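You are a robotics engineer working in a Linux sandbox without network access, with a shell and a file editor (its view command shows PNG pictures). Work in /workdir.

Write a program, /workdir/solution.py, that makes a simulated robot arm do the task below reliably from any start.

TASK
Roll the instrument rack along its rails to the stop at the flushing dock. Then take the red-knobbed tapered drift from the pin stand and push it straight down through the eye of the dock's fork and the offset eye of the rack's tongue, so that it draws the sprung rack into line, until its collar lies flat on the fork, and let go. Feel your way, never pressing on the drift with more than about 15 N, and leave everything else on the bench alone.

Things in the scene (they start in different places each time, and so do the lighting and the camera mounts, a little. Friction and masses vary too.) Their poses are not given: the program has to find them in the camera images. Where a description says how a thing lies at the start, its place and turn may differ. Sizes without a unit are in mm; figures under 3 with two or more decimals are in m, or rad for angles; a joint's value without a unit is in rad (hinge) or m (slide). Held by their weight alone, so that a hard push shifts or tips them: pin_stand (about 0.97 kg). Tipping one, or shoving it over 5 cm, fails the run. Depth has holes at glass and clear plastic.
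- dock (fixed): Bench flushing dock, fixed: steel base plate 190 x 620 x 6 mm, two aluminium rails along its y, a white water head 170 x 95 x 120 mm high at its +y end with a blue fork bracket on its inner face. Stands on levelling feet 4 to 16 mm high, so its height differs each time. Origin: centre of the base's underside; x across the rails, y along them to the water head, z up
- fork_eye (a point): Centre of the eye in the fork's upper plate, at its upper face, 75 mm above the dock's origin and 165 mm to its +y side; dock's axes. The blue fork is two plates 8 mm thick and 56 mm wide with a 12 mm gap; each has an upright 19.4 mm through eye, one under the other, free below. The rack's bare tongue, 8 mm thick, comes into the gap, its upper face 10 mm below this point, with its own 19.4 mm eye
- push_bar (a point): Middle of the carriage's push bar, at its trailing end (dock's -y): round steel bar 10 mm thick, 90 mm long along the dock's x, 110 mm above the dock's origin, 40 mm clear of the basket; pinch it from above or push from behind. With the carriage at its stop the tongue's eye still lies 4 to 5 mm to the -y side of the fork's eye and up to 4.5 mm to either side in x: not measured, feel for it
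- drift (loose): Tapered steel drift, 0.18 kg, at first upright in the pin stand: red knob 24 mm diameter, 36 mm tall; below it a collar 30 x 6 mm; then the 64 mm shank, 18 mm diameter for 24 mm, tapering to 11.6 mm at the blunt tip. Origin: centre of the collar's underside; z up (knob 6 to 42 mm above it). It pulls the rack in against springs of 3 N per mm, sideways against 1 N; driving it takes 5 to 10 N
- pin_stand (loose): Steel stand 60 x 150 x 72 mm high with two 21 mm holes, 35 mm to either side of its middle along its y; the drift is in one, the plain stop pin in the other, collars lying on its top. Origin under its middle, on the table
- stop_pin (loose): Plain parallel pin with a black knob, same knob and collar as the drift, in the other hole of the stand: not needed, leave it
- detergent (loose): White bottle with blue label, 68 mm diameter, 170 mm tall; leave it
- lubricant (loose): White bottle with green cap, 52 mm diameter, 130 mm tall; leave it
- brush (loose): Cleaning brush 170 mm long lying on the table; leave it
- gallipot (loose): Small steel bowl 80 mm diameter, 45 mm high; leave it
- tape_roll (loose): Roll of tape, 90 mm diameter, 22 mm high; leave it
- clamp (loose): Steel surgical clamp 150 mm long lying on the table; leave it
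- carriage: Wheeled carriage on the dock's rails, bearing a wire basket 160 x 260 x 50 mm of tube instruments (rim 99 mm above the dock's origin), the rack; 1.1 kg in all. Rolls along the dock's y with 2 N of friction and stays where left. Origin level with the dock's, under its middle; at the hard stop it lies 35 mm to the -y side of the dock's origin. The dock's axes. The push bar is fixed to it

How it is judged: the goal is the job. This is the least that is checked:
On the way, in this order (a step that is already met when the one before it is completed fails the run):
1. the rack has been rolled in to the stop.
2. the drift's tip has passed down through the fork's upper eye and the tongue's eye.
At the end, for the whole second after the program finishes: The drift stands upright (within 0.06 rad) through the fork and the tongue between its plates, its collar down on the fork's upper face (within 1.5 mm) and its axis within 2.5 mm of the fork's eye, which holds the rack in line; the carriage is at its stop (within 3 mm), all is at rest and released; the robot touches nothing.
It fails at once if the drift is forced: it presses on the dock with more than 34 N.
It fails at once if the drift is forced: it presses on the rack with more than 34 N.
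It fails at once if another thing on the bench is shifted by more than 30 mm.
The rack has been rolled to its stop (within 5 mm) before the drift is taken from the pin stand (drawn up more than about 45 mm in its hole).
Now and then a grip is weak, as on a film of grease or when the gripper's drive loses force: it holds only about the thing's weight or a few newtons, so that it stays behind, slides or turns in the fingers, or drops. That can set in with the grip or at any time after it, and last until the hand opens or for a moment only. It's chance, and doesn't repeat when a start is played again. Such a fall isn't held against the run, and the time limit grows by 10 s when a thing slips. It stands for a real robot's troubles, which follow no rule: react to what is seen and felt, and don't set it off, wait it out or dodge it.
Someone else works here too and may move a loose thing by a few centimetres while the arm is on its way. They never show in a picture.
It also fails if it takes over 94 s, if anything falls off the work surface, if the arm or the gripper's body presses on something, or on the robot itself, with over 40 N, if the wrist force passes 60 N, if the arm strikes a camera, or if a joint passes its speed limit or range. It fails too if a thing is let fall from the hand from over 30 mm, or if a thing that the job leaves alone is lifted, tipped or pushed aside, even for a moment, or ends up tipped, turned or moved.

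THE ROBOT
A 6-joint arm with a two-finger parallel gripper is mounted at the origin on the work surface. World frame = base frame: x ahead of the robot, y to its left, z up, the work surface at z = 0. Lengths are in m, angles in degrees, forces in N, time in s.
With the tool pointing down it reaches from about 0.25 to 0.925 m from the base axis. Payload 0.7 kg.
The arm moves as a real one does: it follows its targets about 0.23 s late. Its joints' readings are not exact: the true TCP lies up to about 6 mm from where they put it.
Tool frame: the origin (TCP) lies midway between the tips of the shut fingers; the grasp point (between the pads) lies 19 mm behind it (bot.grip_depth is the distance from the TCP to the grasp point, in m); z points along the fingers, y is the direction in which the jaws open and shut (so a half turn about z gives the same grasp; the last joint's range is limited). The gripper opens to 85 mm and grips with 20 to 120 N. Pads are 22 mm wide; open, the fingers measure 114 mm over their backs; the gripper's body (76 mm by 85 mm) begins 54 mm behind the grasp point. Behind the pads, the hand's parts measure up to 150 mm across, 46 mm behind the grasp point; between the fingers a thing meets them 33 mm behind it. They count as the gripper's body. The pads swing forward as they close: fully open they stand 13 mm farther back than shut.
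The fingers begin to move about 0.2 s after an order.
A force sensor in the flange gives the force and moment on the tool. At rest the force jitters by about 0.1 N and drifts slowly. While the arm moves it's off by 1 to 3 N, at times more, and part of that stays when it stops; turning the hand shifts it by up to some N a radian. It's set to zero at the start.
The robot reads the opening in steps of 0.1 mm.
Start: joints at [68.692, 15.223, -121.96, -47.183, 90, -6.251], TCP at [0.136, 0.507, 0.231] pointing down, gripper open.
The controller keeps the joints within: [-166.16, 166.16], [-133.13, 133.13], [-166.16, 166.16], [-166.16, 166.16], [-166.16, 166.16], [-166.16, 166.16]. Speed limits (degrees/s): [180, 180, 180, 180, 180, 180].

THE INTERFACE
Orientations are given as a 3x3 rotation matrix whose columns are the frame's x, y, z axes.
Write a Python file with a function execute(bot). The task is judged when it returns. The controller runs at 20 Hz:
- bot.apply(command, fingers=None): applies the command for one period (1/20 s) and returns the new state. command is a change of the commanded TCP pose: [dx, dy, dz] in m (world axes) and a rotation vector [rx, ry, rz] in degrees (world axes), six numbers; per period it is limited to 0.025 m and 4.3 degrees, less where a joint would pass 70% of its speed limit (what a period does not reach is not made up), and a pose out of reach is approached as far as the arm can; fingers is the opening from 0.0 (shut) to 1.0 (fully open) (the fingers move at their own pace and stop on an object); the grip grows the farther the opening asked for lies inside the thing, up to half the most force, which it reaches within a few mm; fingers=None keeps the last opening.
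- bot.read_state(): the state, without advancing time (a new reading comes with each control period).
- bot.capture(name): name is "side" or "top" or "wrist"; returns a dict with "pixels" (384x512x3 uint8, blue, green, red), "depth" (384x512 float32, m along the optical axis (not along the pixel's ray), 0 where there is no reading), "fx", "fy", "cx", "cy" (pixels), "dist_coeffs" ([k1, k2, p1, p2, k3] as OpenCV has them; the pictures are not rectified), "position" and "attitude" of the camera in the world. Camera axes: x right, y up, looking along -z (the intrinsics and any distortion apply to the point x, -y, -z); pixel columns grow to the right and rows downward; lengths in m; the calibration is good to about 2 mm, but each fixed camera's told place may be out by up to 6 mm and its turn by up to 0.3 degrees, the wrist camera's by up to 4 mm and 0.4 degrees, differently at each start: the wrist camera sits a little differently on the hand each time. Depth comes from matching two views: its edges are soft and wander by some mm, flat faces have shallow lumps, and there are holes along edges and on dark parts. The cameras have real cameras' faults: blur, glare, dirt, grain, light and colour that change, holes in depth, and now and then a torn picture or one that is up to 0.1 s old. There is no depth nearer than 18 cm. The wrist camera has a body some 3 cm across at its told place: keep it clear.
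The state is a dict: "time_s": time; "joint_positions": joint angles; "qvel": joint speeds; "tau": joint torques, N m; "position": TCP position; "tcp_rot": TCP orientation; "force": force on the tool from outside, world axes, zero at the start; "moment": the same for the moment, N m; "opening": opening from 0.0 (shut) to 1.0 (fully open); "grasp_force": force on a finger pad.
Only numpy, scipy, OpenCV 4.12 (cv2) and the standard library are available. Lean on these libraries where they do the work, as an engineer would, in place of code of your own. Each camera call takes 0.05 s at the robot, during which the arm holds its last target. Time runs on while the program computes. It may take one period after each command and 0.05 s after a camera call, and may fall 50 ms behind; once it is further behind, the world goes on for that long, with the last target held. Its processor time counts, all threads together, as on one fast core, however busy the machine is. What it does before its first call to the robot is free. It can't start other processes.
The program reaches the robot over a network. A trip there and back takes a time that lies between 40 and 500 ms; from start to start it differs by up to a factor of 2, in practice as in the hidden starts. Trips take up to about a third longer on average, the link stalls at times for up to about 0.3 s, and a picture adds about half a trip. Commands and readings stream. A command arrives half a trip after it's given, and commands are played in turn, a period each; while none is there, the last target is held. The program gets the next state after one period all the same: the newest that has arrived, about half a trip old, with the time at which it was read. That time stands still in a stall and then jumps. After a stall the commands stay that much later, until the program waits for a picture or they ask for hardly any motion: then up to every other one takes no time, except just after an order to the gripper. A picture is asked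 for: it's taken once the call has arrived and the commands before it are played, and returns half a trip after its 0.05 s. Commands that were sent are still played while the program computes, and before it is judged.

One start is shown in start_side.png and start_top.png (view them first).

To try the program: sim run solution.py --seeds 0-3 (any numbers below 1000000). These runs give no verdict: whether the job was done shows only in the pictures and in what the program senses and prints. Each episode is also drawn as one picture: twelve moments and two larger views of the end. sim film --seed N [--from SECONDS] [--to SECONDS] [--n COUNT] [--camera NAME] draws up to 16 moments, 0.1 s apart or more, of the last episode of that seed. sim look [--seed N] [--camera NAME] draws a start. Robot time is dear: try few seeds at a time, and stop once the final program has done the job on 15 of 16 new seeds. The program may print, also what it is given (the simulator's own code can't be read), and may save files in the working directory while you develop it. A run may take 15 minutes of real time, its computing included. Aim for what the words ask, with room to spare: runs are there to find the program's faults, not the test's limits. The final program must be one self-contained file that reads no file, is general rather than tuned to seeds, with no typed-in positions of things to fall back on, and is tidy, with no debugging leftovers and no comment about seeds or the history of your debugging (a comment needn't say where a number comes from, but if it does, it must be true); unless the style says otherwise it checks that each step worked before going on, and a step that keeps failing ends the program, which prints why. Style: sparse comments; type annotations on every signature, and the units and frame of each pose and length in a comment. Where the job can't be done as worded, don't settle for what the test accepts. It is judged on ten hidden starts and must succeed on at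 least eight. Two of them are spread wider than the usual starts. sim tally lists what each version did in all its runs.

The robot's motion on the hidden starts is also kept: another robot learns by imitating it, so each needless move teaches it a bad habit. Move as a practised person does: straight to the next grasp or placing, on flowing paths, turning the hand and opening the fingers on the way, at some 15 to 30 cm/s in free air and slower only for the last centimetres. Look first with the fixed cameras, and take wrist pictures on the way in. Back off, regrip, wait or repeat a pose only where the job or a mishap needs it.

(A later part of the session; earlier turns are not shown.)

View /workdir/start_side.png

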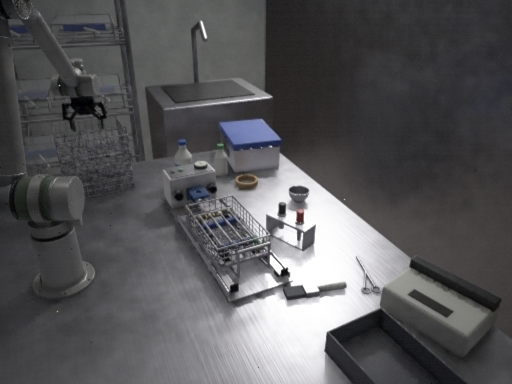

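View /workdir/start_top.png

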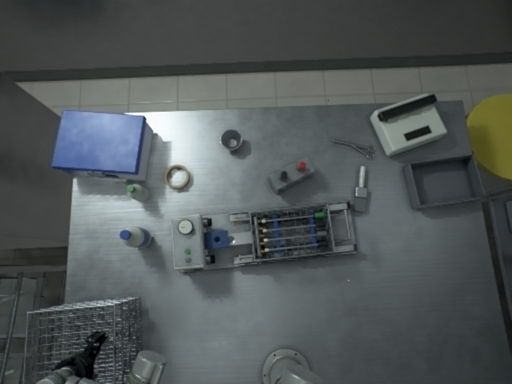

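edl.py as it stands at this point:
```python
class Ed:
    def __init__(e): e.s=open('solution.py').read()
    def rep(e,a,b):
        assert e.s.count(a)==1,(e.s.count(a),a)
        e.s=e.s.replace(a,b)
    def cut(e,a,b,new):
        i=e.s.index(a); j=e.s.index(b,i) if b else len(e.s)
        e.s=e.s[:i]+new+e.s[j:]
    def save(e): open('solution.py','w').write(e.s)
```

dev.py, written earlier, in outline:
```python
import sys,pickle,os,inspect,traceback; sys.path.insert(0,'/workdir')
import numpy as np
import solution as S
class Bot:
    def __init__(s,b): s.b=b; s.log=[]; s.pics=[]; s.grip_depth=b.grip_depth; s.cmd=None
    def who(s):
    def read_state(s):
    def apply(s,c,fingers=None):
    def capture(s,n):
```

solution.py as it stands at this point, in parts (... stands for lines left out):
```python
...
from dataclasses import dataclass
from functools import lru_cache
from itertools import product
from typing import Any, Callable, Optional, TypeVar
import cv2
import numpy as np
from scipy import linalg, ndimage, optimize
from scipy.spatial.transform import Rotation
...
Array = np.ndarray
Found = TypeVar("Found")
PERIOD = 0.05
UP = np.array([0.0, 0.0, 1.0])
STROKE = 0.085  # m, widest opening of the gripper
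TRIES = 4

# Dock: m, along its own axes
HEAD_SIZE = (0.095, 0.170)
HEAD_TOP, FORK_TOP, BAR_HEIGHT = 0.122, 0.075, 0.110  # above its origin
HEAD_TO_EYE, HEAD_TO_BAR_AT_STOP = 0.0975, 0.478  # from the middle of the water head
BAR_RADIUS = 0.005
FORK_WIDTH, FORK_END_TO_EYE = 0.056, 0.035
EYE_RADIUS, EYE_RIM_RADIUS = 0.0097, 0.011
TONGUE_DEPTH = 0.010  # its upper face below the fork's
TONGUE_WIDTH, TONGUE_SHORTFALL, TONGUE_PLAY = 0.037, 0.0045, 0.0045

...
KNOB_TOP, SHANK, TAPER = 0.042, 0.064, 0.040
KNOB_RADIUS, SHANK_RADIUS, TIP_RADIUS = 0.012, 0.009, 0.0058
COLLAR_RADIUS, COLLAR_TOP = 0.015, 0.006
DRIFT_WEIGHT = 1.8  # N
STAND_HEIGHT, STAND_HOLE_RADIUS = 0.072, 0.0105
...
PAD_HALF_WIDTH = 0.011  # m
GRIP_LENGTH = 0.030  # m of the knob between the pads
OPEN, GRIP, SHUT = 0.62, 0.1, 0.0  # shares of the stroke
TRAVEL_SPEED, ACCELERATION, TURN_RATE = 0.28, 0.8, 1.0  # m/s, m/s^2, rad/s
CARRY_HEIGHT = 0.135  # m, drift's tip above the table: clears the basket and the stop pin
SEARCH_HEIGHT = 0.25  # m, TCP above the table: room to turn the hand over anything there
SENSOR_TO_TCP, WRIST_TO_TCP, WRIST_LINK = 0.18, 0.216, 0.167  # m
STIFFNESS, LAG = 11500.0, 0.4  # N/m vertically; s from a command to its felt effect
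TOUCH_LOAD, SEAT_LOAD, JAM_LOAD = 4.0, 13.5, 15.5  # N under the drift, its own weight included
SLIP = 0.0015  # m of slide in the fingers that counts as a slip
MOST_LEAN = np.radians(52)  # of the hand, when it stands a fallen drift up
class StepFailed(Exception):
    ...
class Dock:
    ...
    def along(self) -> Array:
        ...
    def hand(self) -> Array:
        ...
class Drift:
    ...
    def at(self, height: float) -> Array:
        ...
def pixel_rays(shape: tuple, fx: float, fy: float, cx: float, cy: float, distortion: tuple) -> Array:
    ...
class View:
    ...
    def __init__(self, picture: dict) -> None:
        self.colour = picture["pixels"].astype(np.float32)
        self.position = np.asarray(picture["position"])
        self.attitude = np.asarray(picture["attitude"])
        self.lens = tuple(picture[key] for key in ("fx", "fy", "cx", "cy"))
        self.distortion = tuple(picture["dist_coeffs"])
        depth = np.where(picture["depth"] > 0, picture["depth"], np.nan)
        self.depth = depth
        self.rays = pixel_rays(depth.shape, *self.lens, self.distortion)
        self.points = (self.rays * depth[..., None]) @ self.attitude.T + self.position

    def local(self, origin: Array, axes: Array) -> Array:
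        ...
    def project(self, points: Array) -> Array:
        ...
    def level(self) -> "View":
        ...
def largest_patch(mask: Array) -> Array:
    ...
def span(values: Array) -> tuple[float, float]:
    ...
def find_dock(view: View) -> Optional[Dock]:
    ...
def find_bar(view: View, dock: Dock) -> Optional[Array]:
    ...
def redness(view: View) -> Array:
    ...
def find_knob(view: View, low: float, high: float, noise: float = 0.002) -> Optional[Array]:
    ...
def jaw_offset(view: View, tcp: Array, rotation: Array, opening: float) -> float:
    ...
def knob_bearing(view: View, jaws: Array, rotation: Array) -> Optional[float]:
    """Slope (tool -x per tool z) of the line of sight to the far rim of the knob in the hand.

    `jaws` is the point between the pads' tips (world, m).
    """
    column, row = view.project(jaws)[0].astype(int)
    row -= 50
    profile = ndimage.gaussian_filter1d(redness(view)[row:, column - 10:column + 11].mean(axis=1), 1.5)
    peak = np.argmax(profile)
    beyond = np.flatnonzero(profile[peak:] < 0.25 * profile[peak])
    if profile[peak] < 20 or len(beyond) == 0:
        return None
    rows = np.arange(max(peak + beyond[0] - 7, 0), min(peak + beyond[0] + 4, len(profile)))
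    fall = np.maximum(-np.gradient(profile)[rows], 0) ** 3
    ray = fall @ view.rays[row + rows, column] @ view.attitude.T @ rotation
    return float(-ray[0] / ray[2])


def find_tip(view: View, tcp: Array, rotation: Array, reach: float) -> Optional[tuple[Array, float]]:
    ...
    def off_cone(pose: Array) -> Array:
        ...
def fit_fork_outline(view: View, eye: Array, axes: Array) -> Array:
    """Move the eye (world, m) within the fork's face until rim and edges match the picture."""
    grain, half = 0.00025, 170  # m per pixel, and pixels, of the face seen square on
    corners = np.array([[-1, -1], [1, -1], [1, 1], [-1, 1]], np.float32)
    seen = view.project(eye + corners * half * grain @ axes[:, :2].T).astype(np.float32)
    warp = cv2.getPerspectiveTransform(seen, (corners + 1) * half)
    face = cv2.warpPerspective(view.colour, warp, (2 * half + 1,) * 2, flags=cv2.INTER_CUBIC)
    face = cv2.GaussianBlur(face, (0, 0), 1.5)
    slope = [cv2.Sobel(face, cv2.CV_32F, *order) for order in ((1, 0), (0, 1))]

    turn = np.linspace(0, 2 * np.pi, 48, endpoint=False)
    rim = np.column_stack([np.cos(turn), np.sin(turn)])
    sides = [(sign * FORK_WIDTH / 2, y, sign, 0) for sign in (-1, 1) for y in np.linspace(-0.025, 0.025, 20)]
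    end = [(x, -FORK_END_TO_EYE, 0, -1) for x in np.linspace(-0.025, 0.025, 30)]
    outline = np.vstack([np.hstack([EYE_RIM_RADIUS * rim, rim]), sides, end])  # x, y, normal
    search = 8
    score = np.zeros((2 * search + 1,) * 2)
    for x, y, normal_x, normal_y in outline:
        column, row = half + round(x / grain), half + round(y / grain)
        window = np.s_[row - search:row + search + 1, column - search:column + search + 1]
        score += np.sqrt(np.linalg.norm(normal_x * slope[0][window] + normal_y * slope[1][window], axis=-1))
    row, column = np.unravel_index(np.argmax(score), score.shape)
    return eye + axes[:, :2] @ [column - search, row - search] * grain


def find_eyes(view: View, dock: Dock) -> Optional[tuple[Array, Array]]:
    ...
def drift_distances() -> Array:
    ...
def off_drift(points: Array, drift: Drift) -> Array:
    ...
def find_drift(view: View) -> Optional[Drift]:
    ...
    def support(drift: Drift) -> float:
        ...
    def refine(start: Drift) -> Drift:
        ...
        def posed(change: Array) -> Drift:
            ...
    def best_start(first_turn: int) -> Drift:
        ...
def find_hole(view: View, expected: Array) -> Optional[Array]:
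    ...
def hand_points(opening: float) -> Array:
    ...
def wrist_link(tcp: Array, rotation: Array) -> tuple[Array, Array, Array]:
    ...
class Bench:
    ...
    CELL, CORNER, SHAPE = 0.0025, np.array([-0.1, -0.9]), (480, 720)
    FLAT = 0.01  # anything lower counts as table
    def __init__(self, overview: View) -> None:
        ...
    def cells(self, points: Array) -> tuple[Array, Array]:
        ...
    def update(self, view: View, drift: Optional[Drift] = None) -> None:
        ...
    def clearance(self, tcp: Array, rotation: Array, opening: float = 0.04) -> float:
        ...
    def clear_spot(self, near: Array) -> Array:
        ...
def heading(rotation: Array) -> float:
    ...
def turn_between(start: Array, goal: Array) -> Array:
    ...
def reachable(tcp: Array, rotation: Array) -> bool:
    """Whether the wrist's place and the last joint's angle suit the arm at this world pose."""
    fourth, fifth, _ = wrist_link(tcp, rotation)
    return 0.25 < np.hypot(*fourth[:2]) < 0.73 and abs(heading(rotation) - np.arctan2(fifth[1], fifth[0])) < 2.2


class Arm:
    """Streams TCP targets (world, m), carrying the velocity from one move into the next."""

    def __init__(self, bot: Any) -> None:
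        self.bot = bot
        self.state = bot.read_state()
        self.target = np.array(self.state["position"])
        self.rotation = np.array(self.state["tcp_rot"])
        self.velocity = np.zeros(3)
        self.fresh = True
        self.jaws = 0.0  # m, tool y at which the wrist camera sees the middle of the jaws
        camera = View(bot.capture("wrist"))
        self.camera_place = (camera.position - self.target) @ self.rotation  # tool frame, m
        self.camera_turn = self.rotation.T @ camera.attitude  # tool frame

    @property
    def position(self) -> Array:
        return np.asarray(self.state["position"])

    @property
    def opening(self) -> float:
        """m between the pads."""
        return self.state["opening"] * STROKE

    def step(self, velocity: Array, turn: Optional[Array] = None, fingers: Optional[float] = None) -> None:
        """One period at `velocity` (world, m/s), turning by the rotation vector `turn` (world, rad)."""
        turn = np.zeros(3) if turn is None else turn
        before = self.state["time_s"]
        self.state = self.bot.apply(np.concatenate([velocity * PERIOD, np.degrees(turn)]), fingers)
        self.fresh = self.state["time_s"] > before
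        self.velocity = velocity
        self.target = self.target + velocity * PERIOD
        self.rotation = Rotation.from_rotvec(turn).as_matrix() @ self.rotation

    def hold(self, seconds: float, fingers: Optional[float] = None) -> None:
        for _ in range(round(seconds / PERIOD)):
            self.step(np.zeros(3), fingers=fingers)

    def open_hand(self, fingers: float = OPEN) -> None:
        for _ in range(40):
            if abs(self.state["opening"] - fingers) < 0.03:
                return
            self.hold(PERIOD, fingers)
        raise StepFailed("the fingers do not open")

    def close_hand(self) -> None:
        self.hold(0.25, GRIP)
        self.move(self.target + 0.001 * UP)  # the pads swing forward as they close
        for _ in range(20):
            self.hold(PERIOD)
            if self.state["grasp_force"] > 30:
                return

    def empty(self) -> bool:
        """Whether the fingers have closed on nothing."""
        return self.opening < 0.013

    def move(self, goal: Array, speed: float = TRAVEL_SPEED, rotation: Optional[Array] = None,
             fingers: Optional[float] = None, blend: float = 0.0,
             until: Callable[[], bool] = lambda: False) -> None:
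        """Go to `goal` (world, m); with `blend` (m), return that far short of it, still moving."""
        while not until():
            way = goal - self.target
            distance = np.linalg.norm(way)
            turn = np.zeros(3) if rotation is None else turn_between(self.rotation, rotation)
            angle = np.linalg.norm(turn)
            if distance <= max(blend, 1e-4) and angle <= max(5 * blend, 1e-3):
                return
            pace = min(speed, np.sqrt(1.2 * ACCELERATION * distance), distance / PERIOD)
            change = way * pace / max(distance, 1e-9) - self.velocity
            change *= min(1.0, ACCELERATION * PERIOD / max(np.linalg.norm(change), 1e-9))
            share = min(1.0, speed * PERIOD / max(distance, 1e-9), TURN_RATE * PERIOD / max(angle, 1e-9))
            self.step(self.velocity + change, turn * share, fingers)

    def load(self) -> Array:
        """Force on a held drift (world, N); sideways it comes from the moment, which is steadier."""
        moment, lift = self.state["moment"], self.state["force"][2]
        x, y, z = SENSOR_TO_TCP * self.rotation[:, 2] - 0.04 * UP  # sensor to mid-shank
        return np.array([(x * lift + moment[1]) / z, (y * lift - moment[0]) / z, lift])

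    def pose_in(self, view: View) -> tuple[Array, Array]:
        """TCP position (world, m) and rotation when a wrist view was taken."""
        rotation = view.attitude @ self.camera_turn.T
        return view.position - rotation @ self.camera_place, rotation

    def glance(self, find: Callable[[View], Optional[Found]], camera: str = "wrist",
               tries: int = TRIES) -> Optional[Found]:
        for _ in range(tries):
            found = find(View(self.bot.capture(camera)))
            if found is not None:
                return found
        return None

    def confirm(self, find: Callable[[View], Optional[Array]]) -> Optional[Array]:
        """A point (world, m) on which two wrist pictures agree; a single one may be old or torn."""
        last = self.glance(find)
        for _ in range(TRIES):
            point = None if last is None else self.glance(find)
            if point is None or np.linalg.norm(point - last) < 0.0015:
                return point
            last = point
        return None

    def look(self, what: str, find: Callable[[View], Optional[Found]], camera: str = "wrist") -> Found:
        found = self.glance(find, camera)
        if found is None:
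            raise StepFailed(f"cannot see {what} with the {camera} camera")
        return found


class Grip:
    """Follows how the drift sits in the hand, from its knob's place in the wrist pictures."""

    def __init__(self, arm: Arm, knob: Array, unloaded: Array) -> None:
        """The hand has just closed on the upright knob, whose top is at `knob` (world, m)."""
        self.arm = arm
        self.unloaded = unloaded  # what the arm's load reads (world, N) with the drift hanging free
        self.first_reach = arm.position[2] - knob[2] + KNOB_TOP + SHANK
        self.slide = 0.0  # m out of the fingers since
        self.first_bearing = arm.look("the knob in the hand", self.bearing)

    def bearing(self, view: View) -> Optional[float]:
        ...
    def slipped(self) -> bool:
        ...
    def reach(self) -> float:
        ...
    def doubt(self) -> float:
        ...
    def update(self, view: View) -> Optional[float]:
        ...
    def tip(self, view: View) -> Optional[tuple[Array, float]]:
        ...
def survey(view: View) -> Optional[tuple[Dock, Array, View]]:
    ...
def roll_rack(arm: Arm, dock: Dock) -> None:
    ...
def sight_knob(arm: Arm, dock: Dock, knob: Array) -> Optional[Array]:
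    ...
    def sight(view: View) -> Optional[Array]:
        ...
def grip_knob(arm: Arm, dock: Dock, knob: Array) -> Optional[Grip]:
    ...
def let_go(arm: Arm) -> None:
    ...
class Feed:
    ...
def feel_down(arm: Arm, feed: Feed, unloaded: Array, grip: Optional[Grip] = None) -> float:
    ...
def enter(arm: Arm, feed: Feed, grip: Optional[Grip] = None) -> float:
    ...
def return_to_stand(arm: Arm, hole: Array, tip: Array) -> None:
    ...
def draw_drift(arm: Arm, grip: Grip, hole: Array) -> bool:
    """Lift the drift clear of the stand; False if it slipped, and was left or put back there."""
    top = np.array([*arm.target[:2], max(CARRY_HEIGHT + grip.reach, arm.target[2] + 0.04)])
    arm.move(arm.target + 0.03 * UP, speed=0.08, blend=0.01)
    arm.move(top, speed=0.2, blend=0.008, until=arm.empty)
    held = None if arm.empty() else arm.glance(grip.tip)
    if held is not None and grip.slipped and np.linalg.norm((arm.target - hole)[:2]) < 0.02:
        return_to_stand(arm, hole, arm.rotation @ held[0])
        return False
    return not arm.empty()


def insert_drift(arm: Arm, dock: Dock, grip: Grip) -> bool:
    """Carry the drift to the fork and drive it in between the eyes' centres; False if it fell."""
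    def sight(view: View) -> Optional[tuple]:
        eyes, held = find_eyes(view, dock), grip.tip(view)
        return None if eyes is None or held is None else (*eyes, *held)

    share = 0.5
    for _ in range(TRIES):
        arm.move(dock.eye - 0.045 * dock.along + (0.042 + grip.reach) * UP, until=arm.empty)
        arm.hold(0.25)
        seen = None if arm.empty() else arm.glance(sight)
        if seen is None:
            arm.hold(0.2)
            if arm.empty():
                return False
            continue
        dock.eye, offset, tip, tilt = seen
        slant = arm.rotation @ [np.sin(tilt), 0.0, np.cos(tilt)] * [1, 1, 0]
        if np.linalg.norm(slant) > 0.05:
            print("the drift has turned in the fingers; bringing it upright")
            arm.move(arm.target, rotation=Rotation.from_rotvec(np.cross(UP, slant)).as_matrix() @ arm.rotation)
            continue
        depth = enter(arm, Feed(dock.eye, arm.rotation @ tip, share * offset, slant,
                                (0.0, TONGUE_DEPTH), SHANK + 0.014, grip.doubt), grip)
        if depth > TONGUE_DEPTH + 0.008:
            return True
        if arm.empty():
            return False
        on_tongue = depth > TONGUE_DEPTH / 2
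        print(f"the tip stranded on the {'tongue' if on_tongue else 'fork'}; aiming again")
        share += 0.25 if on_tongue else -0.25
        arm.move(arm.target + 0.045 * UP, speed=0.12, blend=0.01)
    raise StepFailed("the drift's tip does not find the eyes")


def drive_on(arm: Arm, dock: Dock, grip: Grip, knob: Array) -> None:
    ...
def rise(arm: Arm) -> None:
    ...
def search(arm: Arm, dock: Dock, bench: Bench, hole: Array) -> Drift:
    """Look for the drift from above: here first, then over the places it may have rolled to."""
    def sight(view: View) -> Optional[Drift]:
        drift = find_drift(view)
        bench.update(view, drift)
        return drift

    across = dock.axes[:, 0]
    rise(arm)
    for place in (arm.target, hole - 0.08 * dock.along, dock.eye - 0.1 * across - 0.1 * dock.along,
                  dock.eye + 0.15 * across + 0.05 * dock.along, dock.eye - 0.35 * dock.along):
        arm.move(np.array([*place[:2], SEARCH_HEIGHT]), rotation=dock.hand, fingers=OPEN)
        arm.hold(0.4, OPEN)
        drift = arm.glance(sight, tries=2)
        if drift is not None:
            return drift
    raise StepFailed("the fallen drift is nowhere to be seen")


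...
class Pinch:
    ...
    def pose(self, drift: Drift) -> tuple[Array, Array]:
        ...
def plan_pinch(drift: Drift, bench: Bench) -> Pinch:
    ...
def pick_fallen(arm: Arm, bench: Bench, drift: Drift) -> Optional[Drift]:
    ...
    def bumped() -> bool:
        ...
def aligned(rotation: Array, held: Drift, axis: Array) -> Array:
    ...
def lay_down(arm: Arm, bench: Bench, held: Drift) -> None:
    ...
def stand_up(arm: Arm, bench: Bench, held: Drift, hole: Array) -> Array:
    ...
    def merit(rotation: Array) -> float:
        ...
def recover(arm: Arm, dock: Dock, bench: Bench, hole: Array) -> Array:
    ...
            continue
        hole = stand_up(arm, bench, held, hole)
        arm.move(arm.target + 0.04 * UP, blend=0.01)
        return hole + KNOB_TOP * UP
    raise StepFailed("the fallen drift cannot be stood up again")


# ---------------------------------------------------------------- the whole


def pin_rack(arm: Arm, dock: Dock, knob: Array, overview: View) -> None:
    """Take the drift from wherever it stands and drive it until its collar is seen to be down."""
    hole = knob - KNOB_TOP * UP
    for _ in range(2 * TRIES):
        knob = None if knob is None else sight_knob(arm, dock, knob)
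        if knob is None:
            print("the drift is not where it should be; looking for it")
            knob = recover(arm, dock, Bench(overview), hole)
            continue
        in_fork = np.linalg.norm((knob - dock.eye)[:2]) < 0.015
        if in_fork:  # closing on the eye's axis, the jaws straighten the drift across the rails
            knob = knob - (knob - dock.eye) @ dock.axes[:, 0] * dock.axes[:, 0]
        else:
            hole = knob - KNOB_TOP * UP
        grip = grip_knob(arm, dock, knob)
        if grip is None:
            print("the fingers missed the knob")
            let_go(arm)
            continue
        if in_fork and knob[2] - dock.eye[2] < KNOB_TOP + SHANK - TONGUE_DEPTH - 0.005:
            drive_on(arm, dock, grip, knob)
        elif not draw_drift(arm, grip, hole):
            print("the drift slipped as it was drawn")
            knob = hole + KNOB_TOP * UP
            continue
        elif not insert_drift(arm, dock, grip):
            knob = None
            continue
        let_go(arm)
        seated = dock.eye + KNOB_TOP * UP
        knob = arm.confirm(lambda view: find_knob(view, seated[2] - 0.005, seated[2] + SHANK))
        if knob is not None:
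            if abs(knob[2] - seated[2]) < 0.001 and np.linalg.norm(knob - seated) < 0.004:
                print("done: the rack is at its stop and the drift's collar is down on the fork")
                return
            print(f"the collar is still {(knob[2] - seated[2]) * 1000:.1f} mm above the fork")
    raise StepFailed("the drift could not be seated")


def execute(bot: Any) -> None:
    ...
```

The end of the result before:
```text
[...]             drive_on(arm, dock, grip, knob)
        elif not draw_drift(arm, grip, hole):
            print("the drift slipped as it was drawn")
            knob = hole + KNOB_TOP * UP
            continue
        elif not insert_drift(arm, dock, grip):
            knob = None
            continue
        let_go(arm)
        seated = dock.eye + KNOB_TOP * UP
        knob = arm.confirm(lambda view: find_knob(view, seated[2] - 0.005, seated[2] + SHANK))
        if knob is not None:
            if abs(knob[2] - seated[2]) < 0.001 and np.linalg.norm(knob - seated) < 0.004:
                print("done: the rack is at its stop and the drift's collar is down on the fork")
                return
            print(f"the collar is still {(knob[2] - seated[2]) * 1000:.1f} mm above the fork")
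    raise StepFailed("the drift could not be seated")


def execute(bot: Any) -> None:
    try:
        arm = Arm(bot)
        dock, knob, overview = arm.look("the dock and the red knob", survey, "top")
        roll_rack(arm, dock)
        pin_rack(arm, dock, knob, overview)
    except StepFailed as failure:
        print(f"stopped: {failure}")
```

```bash
cd /workdir; python3 - <<'E'
from edl import Ed
e=Ed()
e.rep('= 0.0975, 0.478','= 0.090, 0.478')
e.rep('dock.eye - 0.045 * dock.along + (0.042','dock.eye - 0.05 * dock.along + (0.042')
e.rep('profile[peak] < 20','profile[peak] < 12')
e.rep('abs(knob[2] - seated[2]) < 0.001 and','abs(knob[2] - seated[2]) < 0.0012 and')
e.rep('''        depth = np.where(picture["depth"] > 0, picture["depth"], np.nan)
        self.depth = depth
        self.rays = pixel_rays(depth.shape, *self.lens, self.distortion)
        self.points = (self.rays * depth[''','''        self.depth = np.where(picture["depth"] > 0, picture["depth"], np.nan)
        self.rays = pixel_rays(self.depth.shape, *self.lens, self.distortion)
        self.points = (self.rays * self.depth[''')
e.rep('''    search = 8
    score = np.zeros((2 * search + 1,) * 2)''','''    leeway = 8
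    score = np.zeros((2 * leeway + 1,) * 2)''')
e.rep('np.s_[row - search:row + search + 1, column - search:column + search + 1]','np.s_[row - leeway:row + leeway + 1, column - leeway:column + leeway + 1]')
e.rep('[column - search, row - search]','[column - leeway, row - leeway]')
e.rep('''pin_rack(arm: Arm, dock: Dock, knob: Array, overview: View) -> None:
    """Take the drift from wherever it stands and drive it until its collar is seen to be down."""''','''pin_rack(arm: Arm, dock: Dock, knob: Optional[Array], overview: View) -> None:
    """Take the drift, its knob's top at `knob` (world, m), and drive it until it is seen to be down."""''')
e.rep('''"""Look for the drift from above: here first, then over the places it may have rolled to."""''','''"""Look for the drift from above: here, then around the stand's `hole` (world, m) and the dock."""''')
e.rep('''"""Lift the drift clear of the stand; False if it slipped, and was left or put back there."""''','''"""Lift the drift clear of the stand's `hole` (world, m); False if it slipped and is back there."""''')
e.rep('''    """Follows how the drift sits''','''    """Follows how the drift sits''')
e.rep('''        self.first_reach = arm.position[2] - knob[2] + KNOB_TOP + SHANK
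''','''        self.first_reach = arm.position[2] - knob[2] + KNOB_TOP + SHANK  # m, TCP to tip
''')
e.rep('''# ---------------------------------------------------------------- the whole''','''# ---------------------------------------------------------------- start to finish''')
e.save()
E
python3 -m pyflakes solution.py 2>&1 | head; sim run solution.py --seeds 100-107 | grep -v "drawn, pic"
```

```text
seed 100: ran (41.91 s, 1.55 s of it while the program computed)
  peaks (forces smoothed over 0.04 s; joint_speed as a share of its limit): {'wrist_N': 13.64, 'joint_speed': 0.29}
  printed:
    the drift slipped as it was drawn
    the drift slipped as it was drawn
    done: the rack is at its stop and the drift's collar is down on the fork
seed 101: ran (26.57 s, 1.54 s of it while the program computed)
  peaks (forces smoothed over 0.04 s; joint_speed as a share of its limit): {'wrist_N': 17.36, 'joint_speed': 0.32}
  printed:
    done: the rack is at its stop and the drift's collar is down on the fork
seed 102: ran (26.21 s, 0.17 s of it while the program computed)
  peaks (forces smoothed over 0.04 s; joint_speed as a share of its limit): {'wrist_N': 18.77, 'joint_speed': 0.3}
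  printed:
    done: the rack is at its stop and the drift's collar is down on the fork
seed 103: ran (29.61 s, 1.02 s of it while the program computed)
  peaks (forces smoothed over 0.04 s; joint_speed as a share of its limit): {'wrist_N': 21.73, 'joint_speed': 0.3}
  printed:
    the drift slipped as it was drawn
    done: the rack is at its stop and the drift's collar is down on the fork
seed 104: ran (25.72 s, 0.63 s of it while the program computed)
  peaks (forces smoothed over 0.04 s; joint_speed as a share of its limit): {'wrist_N': 14.22, 'joint_speed': 0.3}
  printed:
    done: the rack is at its stop and the drift's collar is down on the fork
seed 105: ran (27.67 s, 1.91 s of it while the program computed)
  peaks (forces smoothed over 0.04 s; joint_speed as a share of its limit): {'wrist_N': 14.29, 'joint_speed': 0.29}
  printed:
    done: the rack is at its stop and the drift's collar is down on the fork
seed 106: ran (24.79 s, 0.36 s of it while the program computed)
  peaks (forces smoothed over 0.04 s; joint_speed as a share of its limit): {'wrist_N': 14.7, 'joint_speed': 0.31}
  printed:
    done: the rack is at its stop and the drift's collar is down on the fork
seed 107: ran (35.18 s, 0.9 s of it while the program computed)
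  peaks (forces smoothed over 0.04 s; joint_speed as a share of its limit): {'wrist_N': 15.69, 'joint_speed': 0.3}
  printed:
    the drift slipped as it was drawn
    done: the rack is at its stop and the drift's collar is down on the fork
8 run
```

```bash
cd /workdir; sim film --seed 100 --from 11 --to 29 --n 16 --camera wrist; sim film --seed 107 --from 10.8 --to 15.3 --n 16 --camera wrist
```

```text
picture: /workdir/pics/part_3_100.png
picture: /workdir/pics/part_4_107.png
```

View /workdir/pics/part_3_100.png

View /workdir/pics/part_4_107.png

```bash
cd /workdir; cp v3.py /tmp/v3.py; cat > dev2.py <<'E'
import sys; sys.path.insert(0,'/workdir')
import dev, solution as S
o=S.Grip.update
def u(s,v):
    r=o(s,v); print('slide',r and round(r*1e3,2)); return r
S.Grip.update=u
execute=dev.execute
E
sim run dev2.py --seeds 100 | grep -v "drawn, pic"
```

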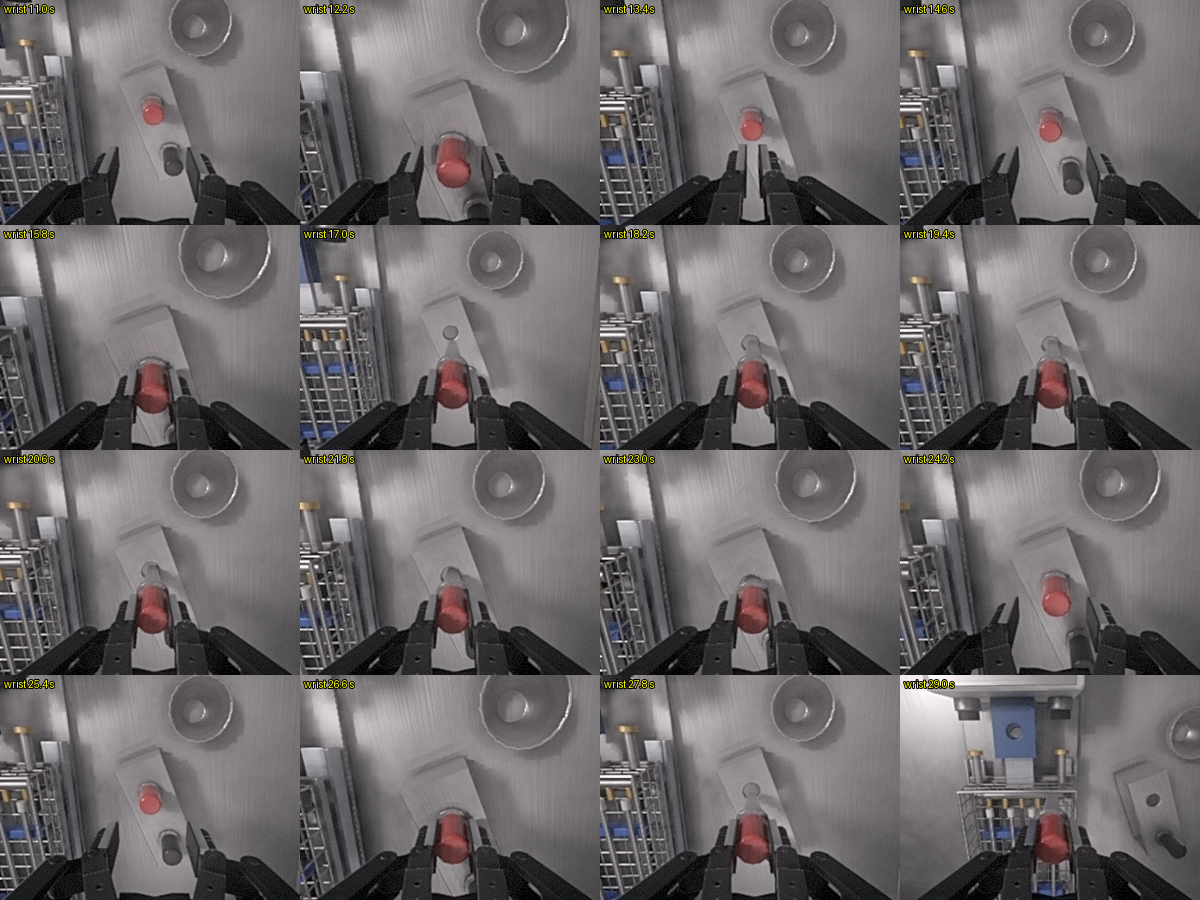

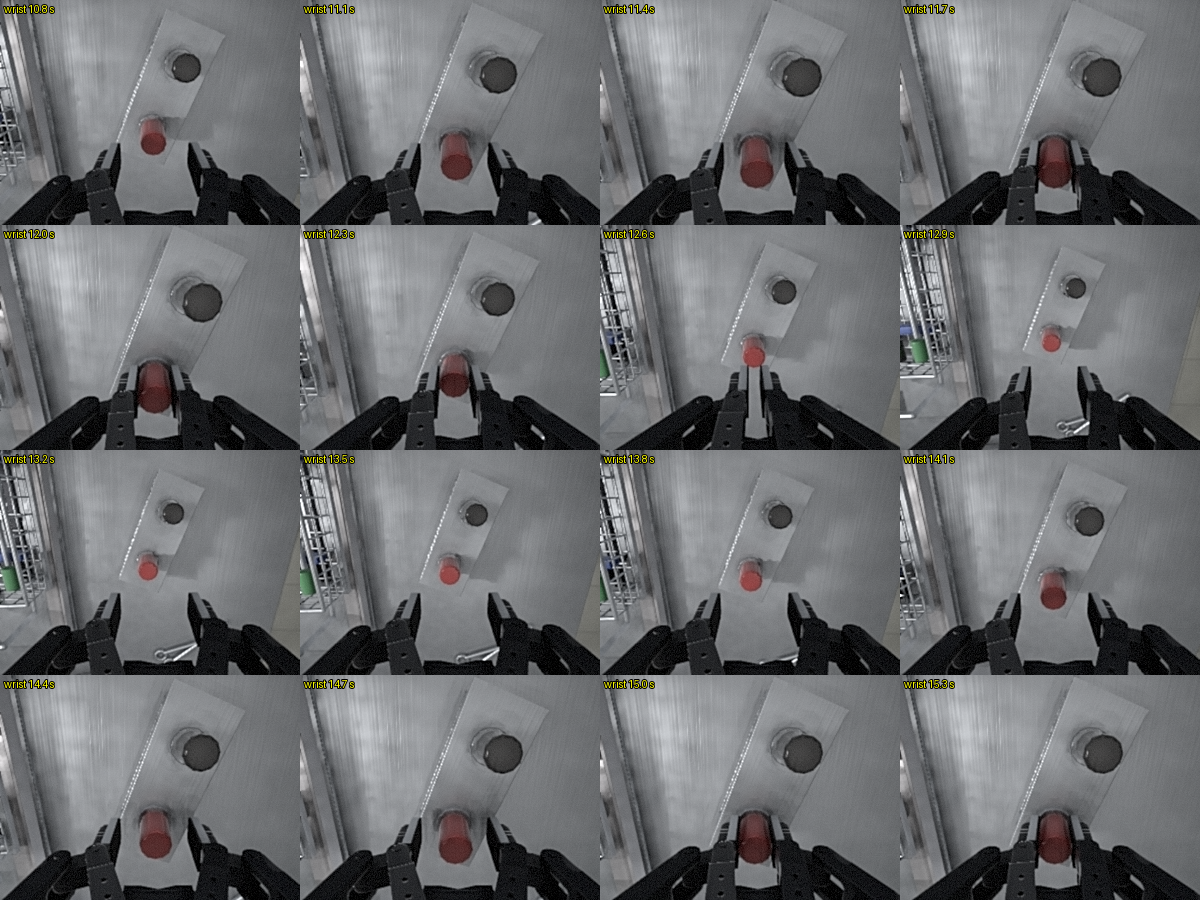

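```text
seed 100: ran (26.47 s, 0.7 s of it while the program computed)
  peaks (forces smoothed over 0.04 s; joint_speed as a share of its limit): {'wrist_N': 14.39, 'joint_speed': 0.28}
  printed:
    slide 0.14
    slide -0.3
    slide -0.0
    done: the rack is at its stop and the drift's collar is down on the fork
    drive 15.3-23.4 maxFz 14.8 maxFxy 6.5 min grasp 58
    log 26 pics 12
1 run
```

```bash
cd /workdir; sim run solution.py --seeds 108-115 | grep -v "drawn, pic"; python3 - <<'E'
import glob,cv2,numpy as np,os
ims=[]
for s in range(100,116):
    f=max(glob.glob(f'pics/film_*_{s}.png'),key=os.path.getmtime); im=cv2.imread(f); c=im[675:,:600][60:380,140:460].copy(); cv2.putText(c,str(s),(5,20),0,.7,(0,255,255),2); ims.append(c)
cv2.imwrite('d/b.png',np.vstack([np.hstack(ims[i:i+4]) for i in range(0,16,4)]))
E
```

View /workdir/d/b.png

```text
seed 108: ran (27.93 s, 2.05 s of it while the program computed)
  peaks (forces smoothed over 0.04 s; joint_speed as a share of its limit): {'wrist_N': 15.39, 'joint_speed': 0.31}
  printed:
    done: the rack is at its stop and the drift's collar is down on the fork
seed 109: ran (27.22 s, 1.52 s of it while the program computed)
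  peaks (forces smoothed over 0.04 s; joint_speed as a share of its limit): {'wrist_N': 16.46, 'joint_speed': 0.28}
  printed:
    done: the rack is at its stop and the drift's collar is down on the fork
seed 110: ran (27.03 s, 2.02 s of it while the program computed)
  peaks (forces smoothed over 0.04 s; joint_speed as a share of its limit): {'wrist_N': 14.1, 'joint_speed': 0.3}
  printed:
    done: the rack is at its stop and the drift's collar is down on the fork
seed 111: ran (28.03 s, 2.26 s of it while the program computed)
  peaks (forces smoothed over 0.04 s; joint_speed as a share of its limit): {'wrist_N': 14.74, 'joint_speed': 0.31}
  printed:
    done: the rack is at its stop and the drift's collar is down on the fork
seed 112: ran (27.81 s, 1.46 s of it while the program computed)
  peaks (forces smoothed over 0.04 s; joint_speed as a share of its limit): {'wrist_N': 16.43, 'joint_speed': 0.31}
  printed:
    done: the rack is at its stop and the drift's collar is down on the fork
seed 113: ran (26.86 s, 1.4 s of it while the program computed)
  peaks (forces smoothed over 0.04 s; joint_speed as a share of its limit): {'wrist_N': 15.2, 'joint_speed': 0.29}
  printed:
    done: the rack is at its stop and the drift's collar is down on the fork
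seed 114: ran (28.07 s, 1.59 s of it while the program computed)
  peaks (forces smoothed over 0.04 s; joint_speed as a share of its limit): {'wrist_N': 15.19, 'joint_speed': 0.31}
  printed:
    done: the rack is at its stop and the drift's collar is down on the fork
seed 115: ran (27.36 s, 1.77 s of it while the program computed)
  peaks (forces smoothed over 0.04 s; joint_speed as a share of its limit): {'wrist_N': 15.65, 'joint_speed': 0.29}
  printed:
    done: the rack is at its stop and the drift's collar is down on the fork
8 run
```

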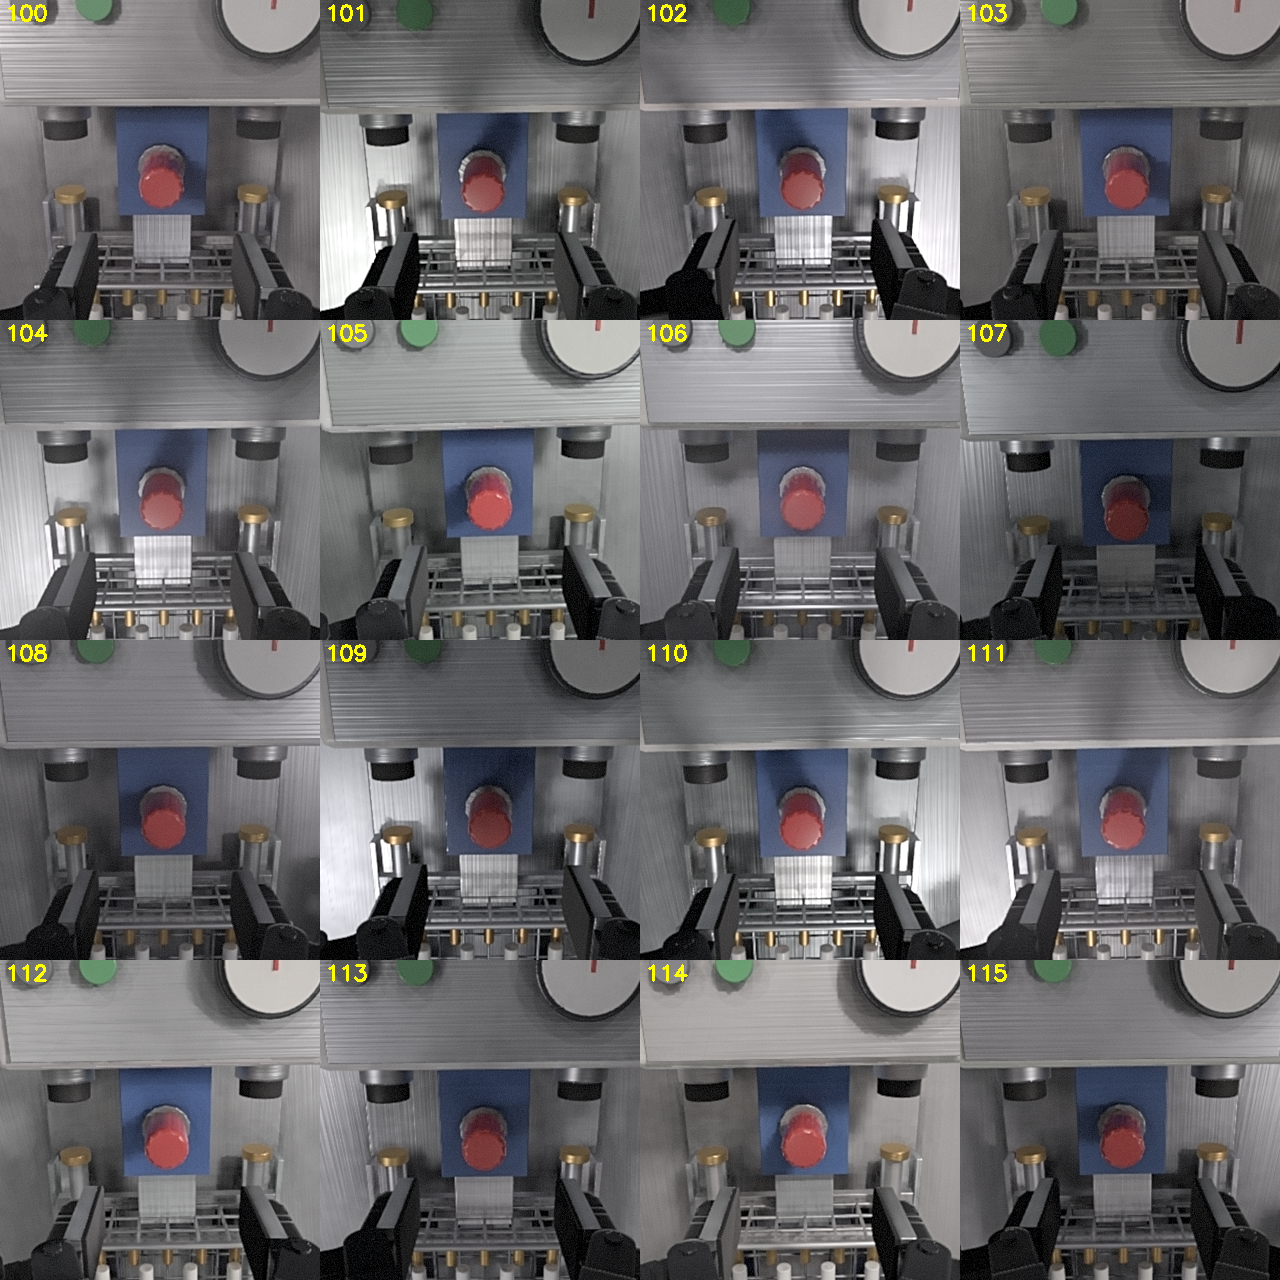

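```bash
cd /workdir; python3 - <<'E'
import ast
t=ast.parse(open('solution.py').read())
print([f.name for f in ast.walk(t) if isinstance(f,ast.FunctionDef) and (f.returns is None or any(a.annotation is None and a.arg!='self' for a in f.args.args))])
E
grep -nE "dbg|seed|open\(" solution.py; wc -l solution.py; sim tally | tail -22
```

```text
[]
1074 solution.py
versions 1-2: 10 runs
version 3, exp.py: 2 runs, on seeds 2-3; peak wrist force 48 N, highest fall 0 mm, largest shift of a thing to be left alone 3 mm
version 4, dev.py: 4 runs, on seeds 0-3; peak wrist force 18 N, highest fall 0 mm, largest shift of a thing to be left alone 3 mm
version 5, dev.py: 8 runs, on seeds 4-11; peak wrist force 62 N, highest fall 69 mm, largest shift of a thing to be left alone 6 mm
version 6, drop.py: 8 runs, on seeds 12-15; peak wrist force 20 N, highest fall 125 mm, largest shift of a thing to be left alone 5 mm
version 7, i1.py: 1 runs, on seeds 14; peak wrist force 15 N, highest fall 63 mm, largest shift of a thing to be left alone 7 mm
version 8, i2.py: 1 runs, on seeds 5; peak wrist force 14 N, highest fall 6 mm, largest shift of a thing to be left alone 4 mm
version 9, i3.py: 2 runs, on seeds 6; peak wrist force 48 N, highest fall 12 mm, largest shift of a thing to be left alone 3 mm
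version 10, i4.py: 1 runs, on seeds 7; peak wrist force 14 N, highest fall 0 mm, largest shift of a thing to be left alone 4 mm
version 11, i5.py: 1 runs, on seeds 9; peak wrist force 15 N, highest fall 0 mm, largest shift of a thing to be left alone 3 mm
version 12, i6.py: 1 runs, on seeds 10; peak wrist force 20 N, highest fall 18 mm, largest shift of a thing to be left alone 4 mm
version 13, solution.py as it stands: 16 runs, on seeds 100-115; peak wrist force 22 N, highest fall 4 mm, largest shift of a thing to be left alone 5 mm
version 14, dev2.py: 1 runs, on seeds 100; peak wrist force 14 N, highest fall 0 mm, largest shift of a thing to be left alone 3 mm
```

```bash
cd /workdir; sim tally | head -8; python3 - <<'E'
import solution as S,pickle,numpy as np
np.set_printoptions(suppress=True,precision=1)
def black(v,k):
    P=v.points; d=np.linalg.norm((P-k)[...,:2],axis=-1); m=(abs(d-.07)<.018)&(abs(P[...,2]-k[2])<.002); m=S.largest_patch(m)
    return (P[m].mean(0),m.sum()) if m.sum()>50 else (np.full(3,np.nan),0)
for r in (4,5,7,8,9,10,22,23,24,25,26):
    log,pics=pickle.load(open(f'd/r{r}.pkl','rb')); k=None; out=[]
    for t,c,s in pics[3:]:
        v=S.View(c)
        if k is None: k=S.find_knob(v,.095,.13); b0,n0=black(v,k); continue
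        if t.split(':')[1] in('draw_drift','insert_drift'):
            h=S.find_hole(v,k-[0,0,.042]); b,n=black(v,k); out.append((t[6:10],None if h is None else (h-k)[:2]*1e3,(b-b0)[:2]*1e3,n0,n))
    L=[s['force'] for p,s,w in log if w=='draw_drift'][:14]
    print(r,*out,'Fx',np.array([L[0][0],max(f[0] for f in L)]))
E
```

```text
versions 1-2: 10 runs
version 3, exp.py: 2 runs, on seeds 2-3; peak wrist force 48 N, highest fall 0 mm, largest shift of a thing to be left alone 3 mm
version 4, dev.py: 4 runs, on seeds 0-3; peak wrist force 18 N, highest fall 0 mm, largest shift of a thing to be left alone 3 mm
version 5, dev.py: 8 runs, on seeds 4-11; peak wrist force 62 N, highest fall 69 mm, largest shift of a thing to be left alone 6 mm
version 6, drop.py: 8 runs, on seeds 12-15; peak wrist force 20 N, highest fall 125 mm, largest shift of a thing to be left alone 5 mm
version 7, i1.py: 1 runs, on seeds 14; peak wrist force 15 N, highest fall 63 mm, largest shift of a thing to be left alone 7 mm
version 8, i2.py: 1 runs, on seeds 5; peak wrist force 14 N, highest fall 6 mm, largest shift of a thing to be left alone 4 mm
version 9, i3.py: 2 runs, on seeds 6; peak wrist force 48 N, highest fall 12 mm, largest shift of a thing to be left alone 3 mm
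4 ('draw', None, array([nan, nan]), np.int64(160), 0) ('inse', array([-2.1,  2.2]), array([nan, nan]), np.int64(160), 0) Fx [-2.7  3.5]
5 ('draw', None, array([nan, nan]), np.int64(782), 0) ('inse', array([-3.4,  1.5]), array([-1.4,  1.4]), np.int64(782), np.int64(447)) Fx [-3.9  2.5]
7 ('draw', None, array([ 0.3, -0.5]), np.int64(1057), np.int64(1112)) ('inse', None, array([nan, nan]), np.int64(1057), 0) Fx [0.1 5.1]
8 ('draw', None, array([-0.1, -0. ]), np.int64(1199), np.int64(1165)) ('inse', None, array([nan, nan]), np.int64(1199), 0) Fx [-2.5  3.1]
9 ('draw', None, array([nan, nan]), np.int64(725), 0) ('inse', None, array([nan, nan]), np.int64(725), 0) Fx [-2.6  3.5]
10 ('draw', None, array([nan, nan]), np.int64(753), 0) ('inse', array([-1.5,  2.1]), array([nan, nan]), np.int64(753), 0) Fx [-2.5  3.9]
22 ('draw', None, array([nan, nan]), np.int64(256), 0) ('inse', array([-2.6,  2.9]), array([nan, nan]), np.int64(256), 0) ('inse', array([-2.1,  3. ]), array([nan, nan]), np.int64(256), 0) Fx [-3.2  3.2]
23 ('draw', None, array([nan, nan]), np.int64(768), 0) ('inse', array([-3.6,  1.7]), array([-1.4,  1.4]), np.int64(768), np.int64(393)) Fx [-3.6  2.7]
24 ('draw', None, array([-0.1,  0. ]), np.int64(1205), np.int64(1183)) ('inse', None, array([nan, nan]), np.int64(1205), 0) Fx [-1.8  3.4]
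25 ('draw', None, array([nan, nan]), np.int64(726), 0) ('inse', None, array([nan, nan]), np.int64(726), 0) Fx [-2.7  3.6]
26 ('draw', None, array([nan, nan]), np.int64(533), 0) ('inse', array([-2.2,  0.9]), array([nan, nan]), np.int64(533), 0) Fx [-1.9  4.5]
```

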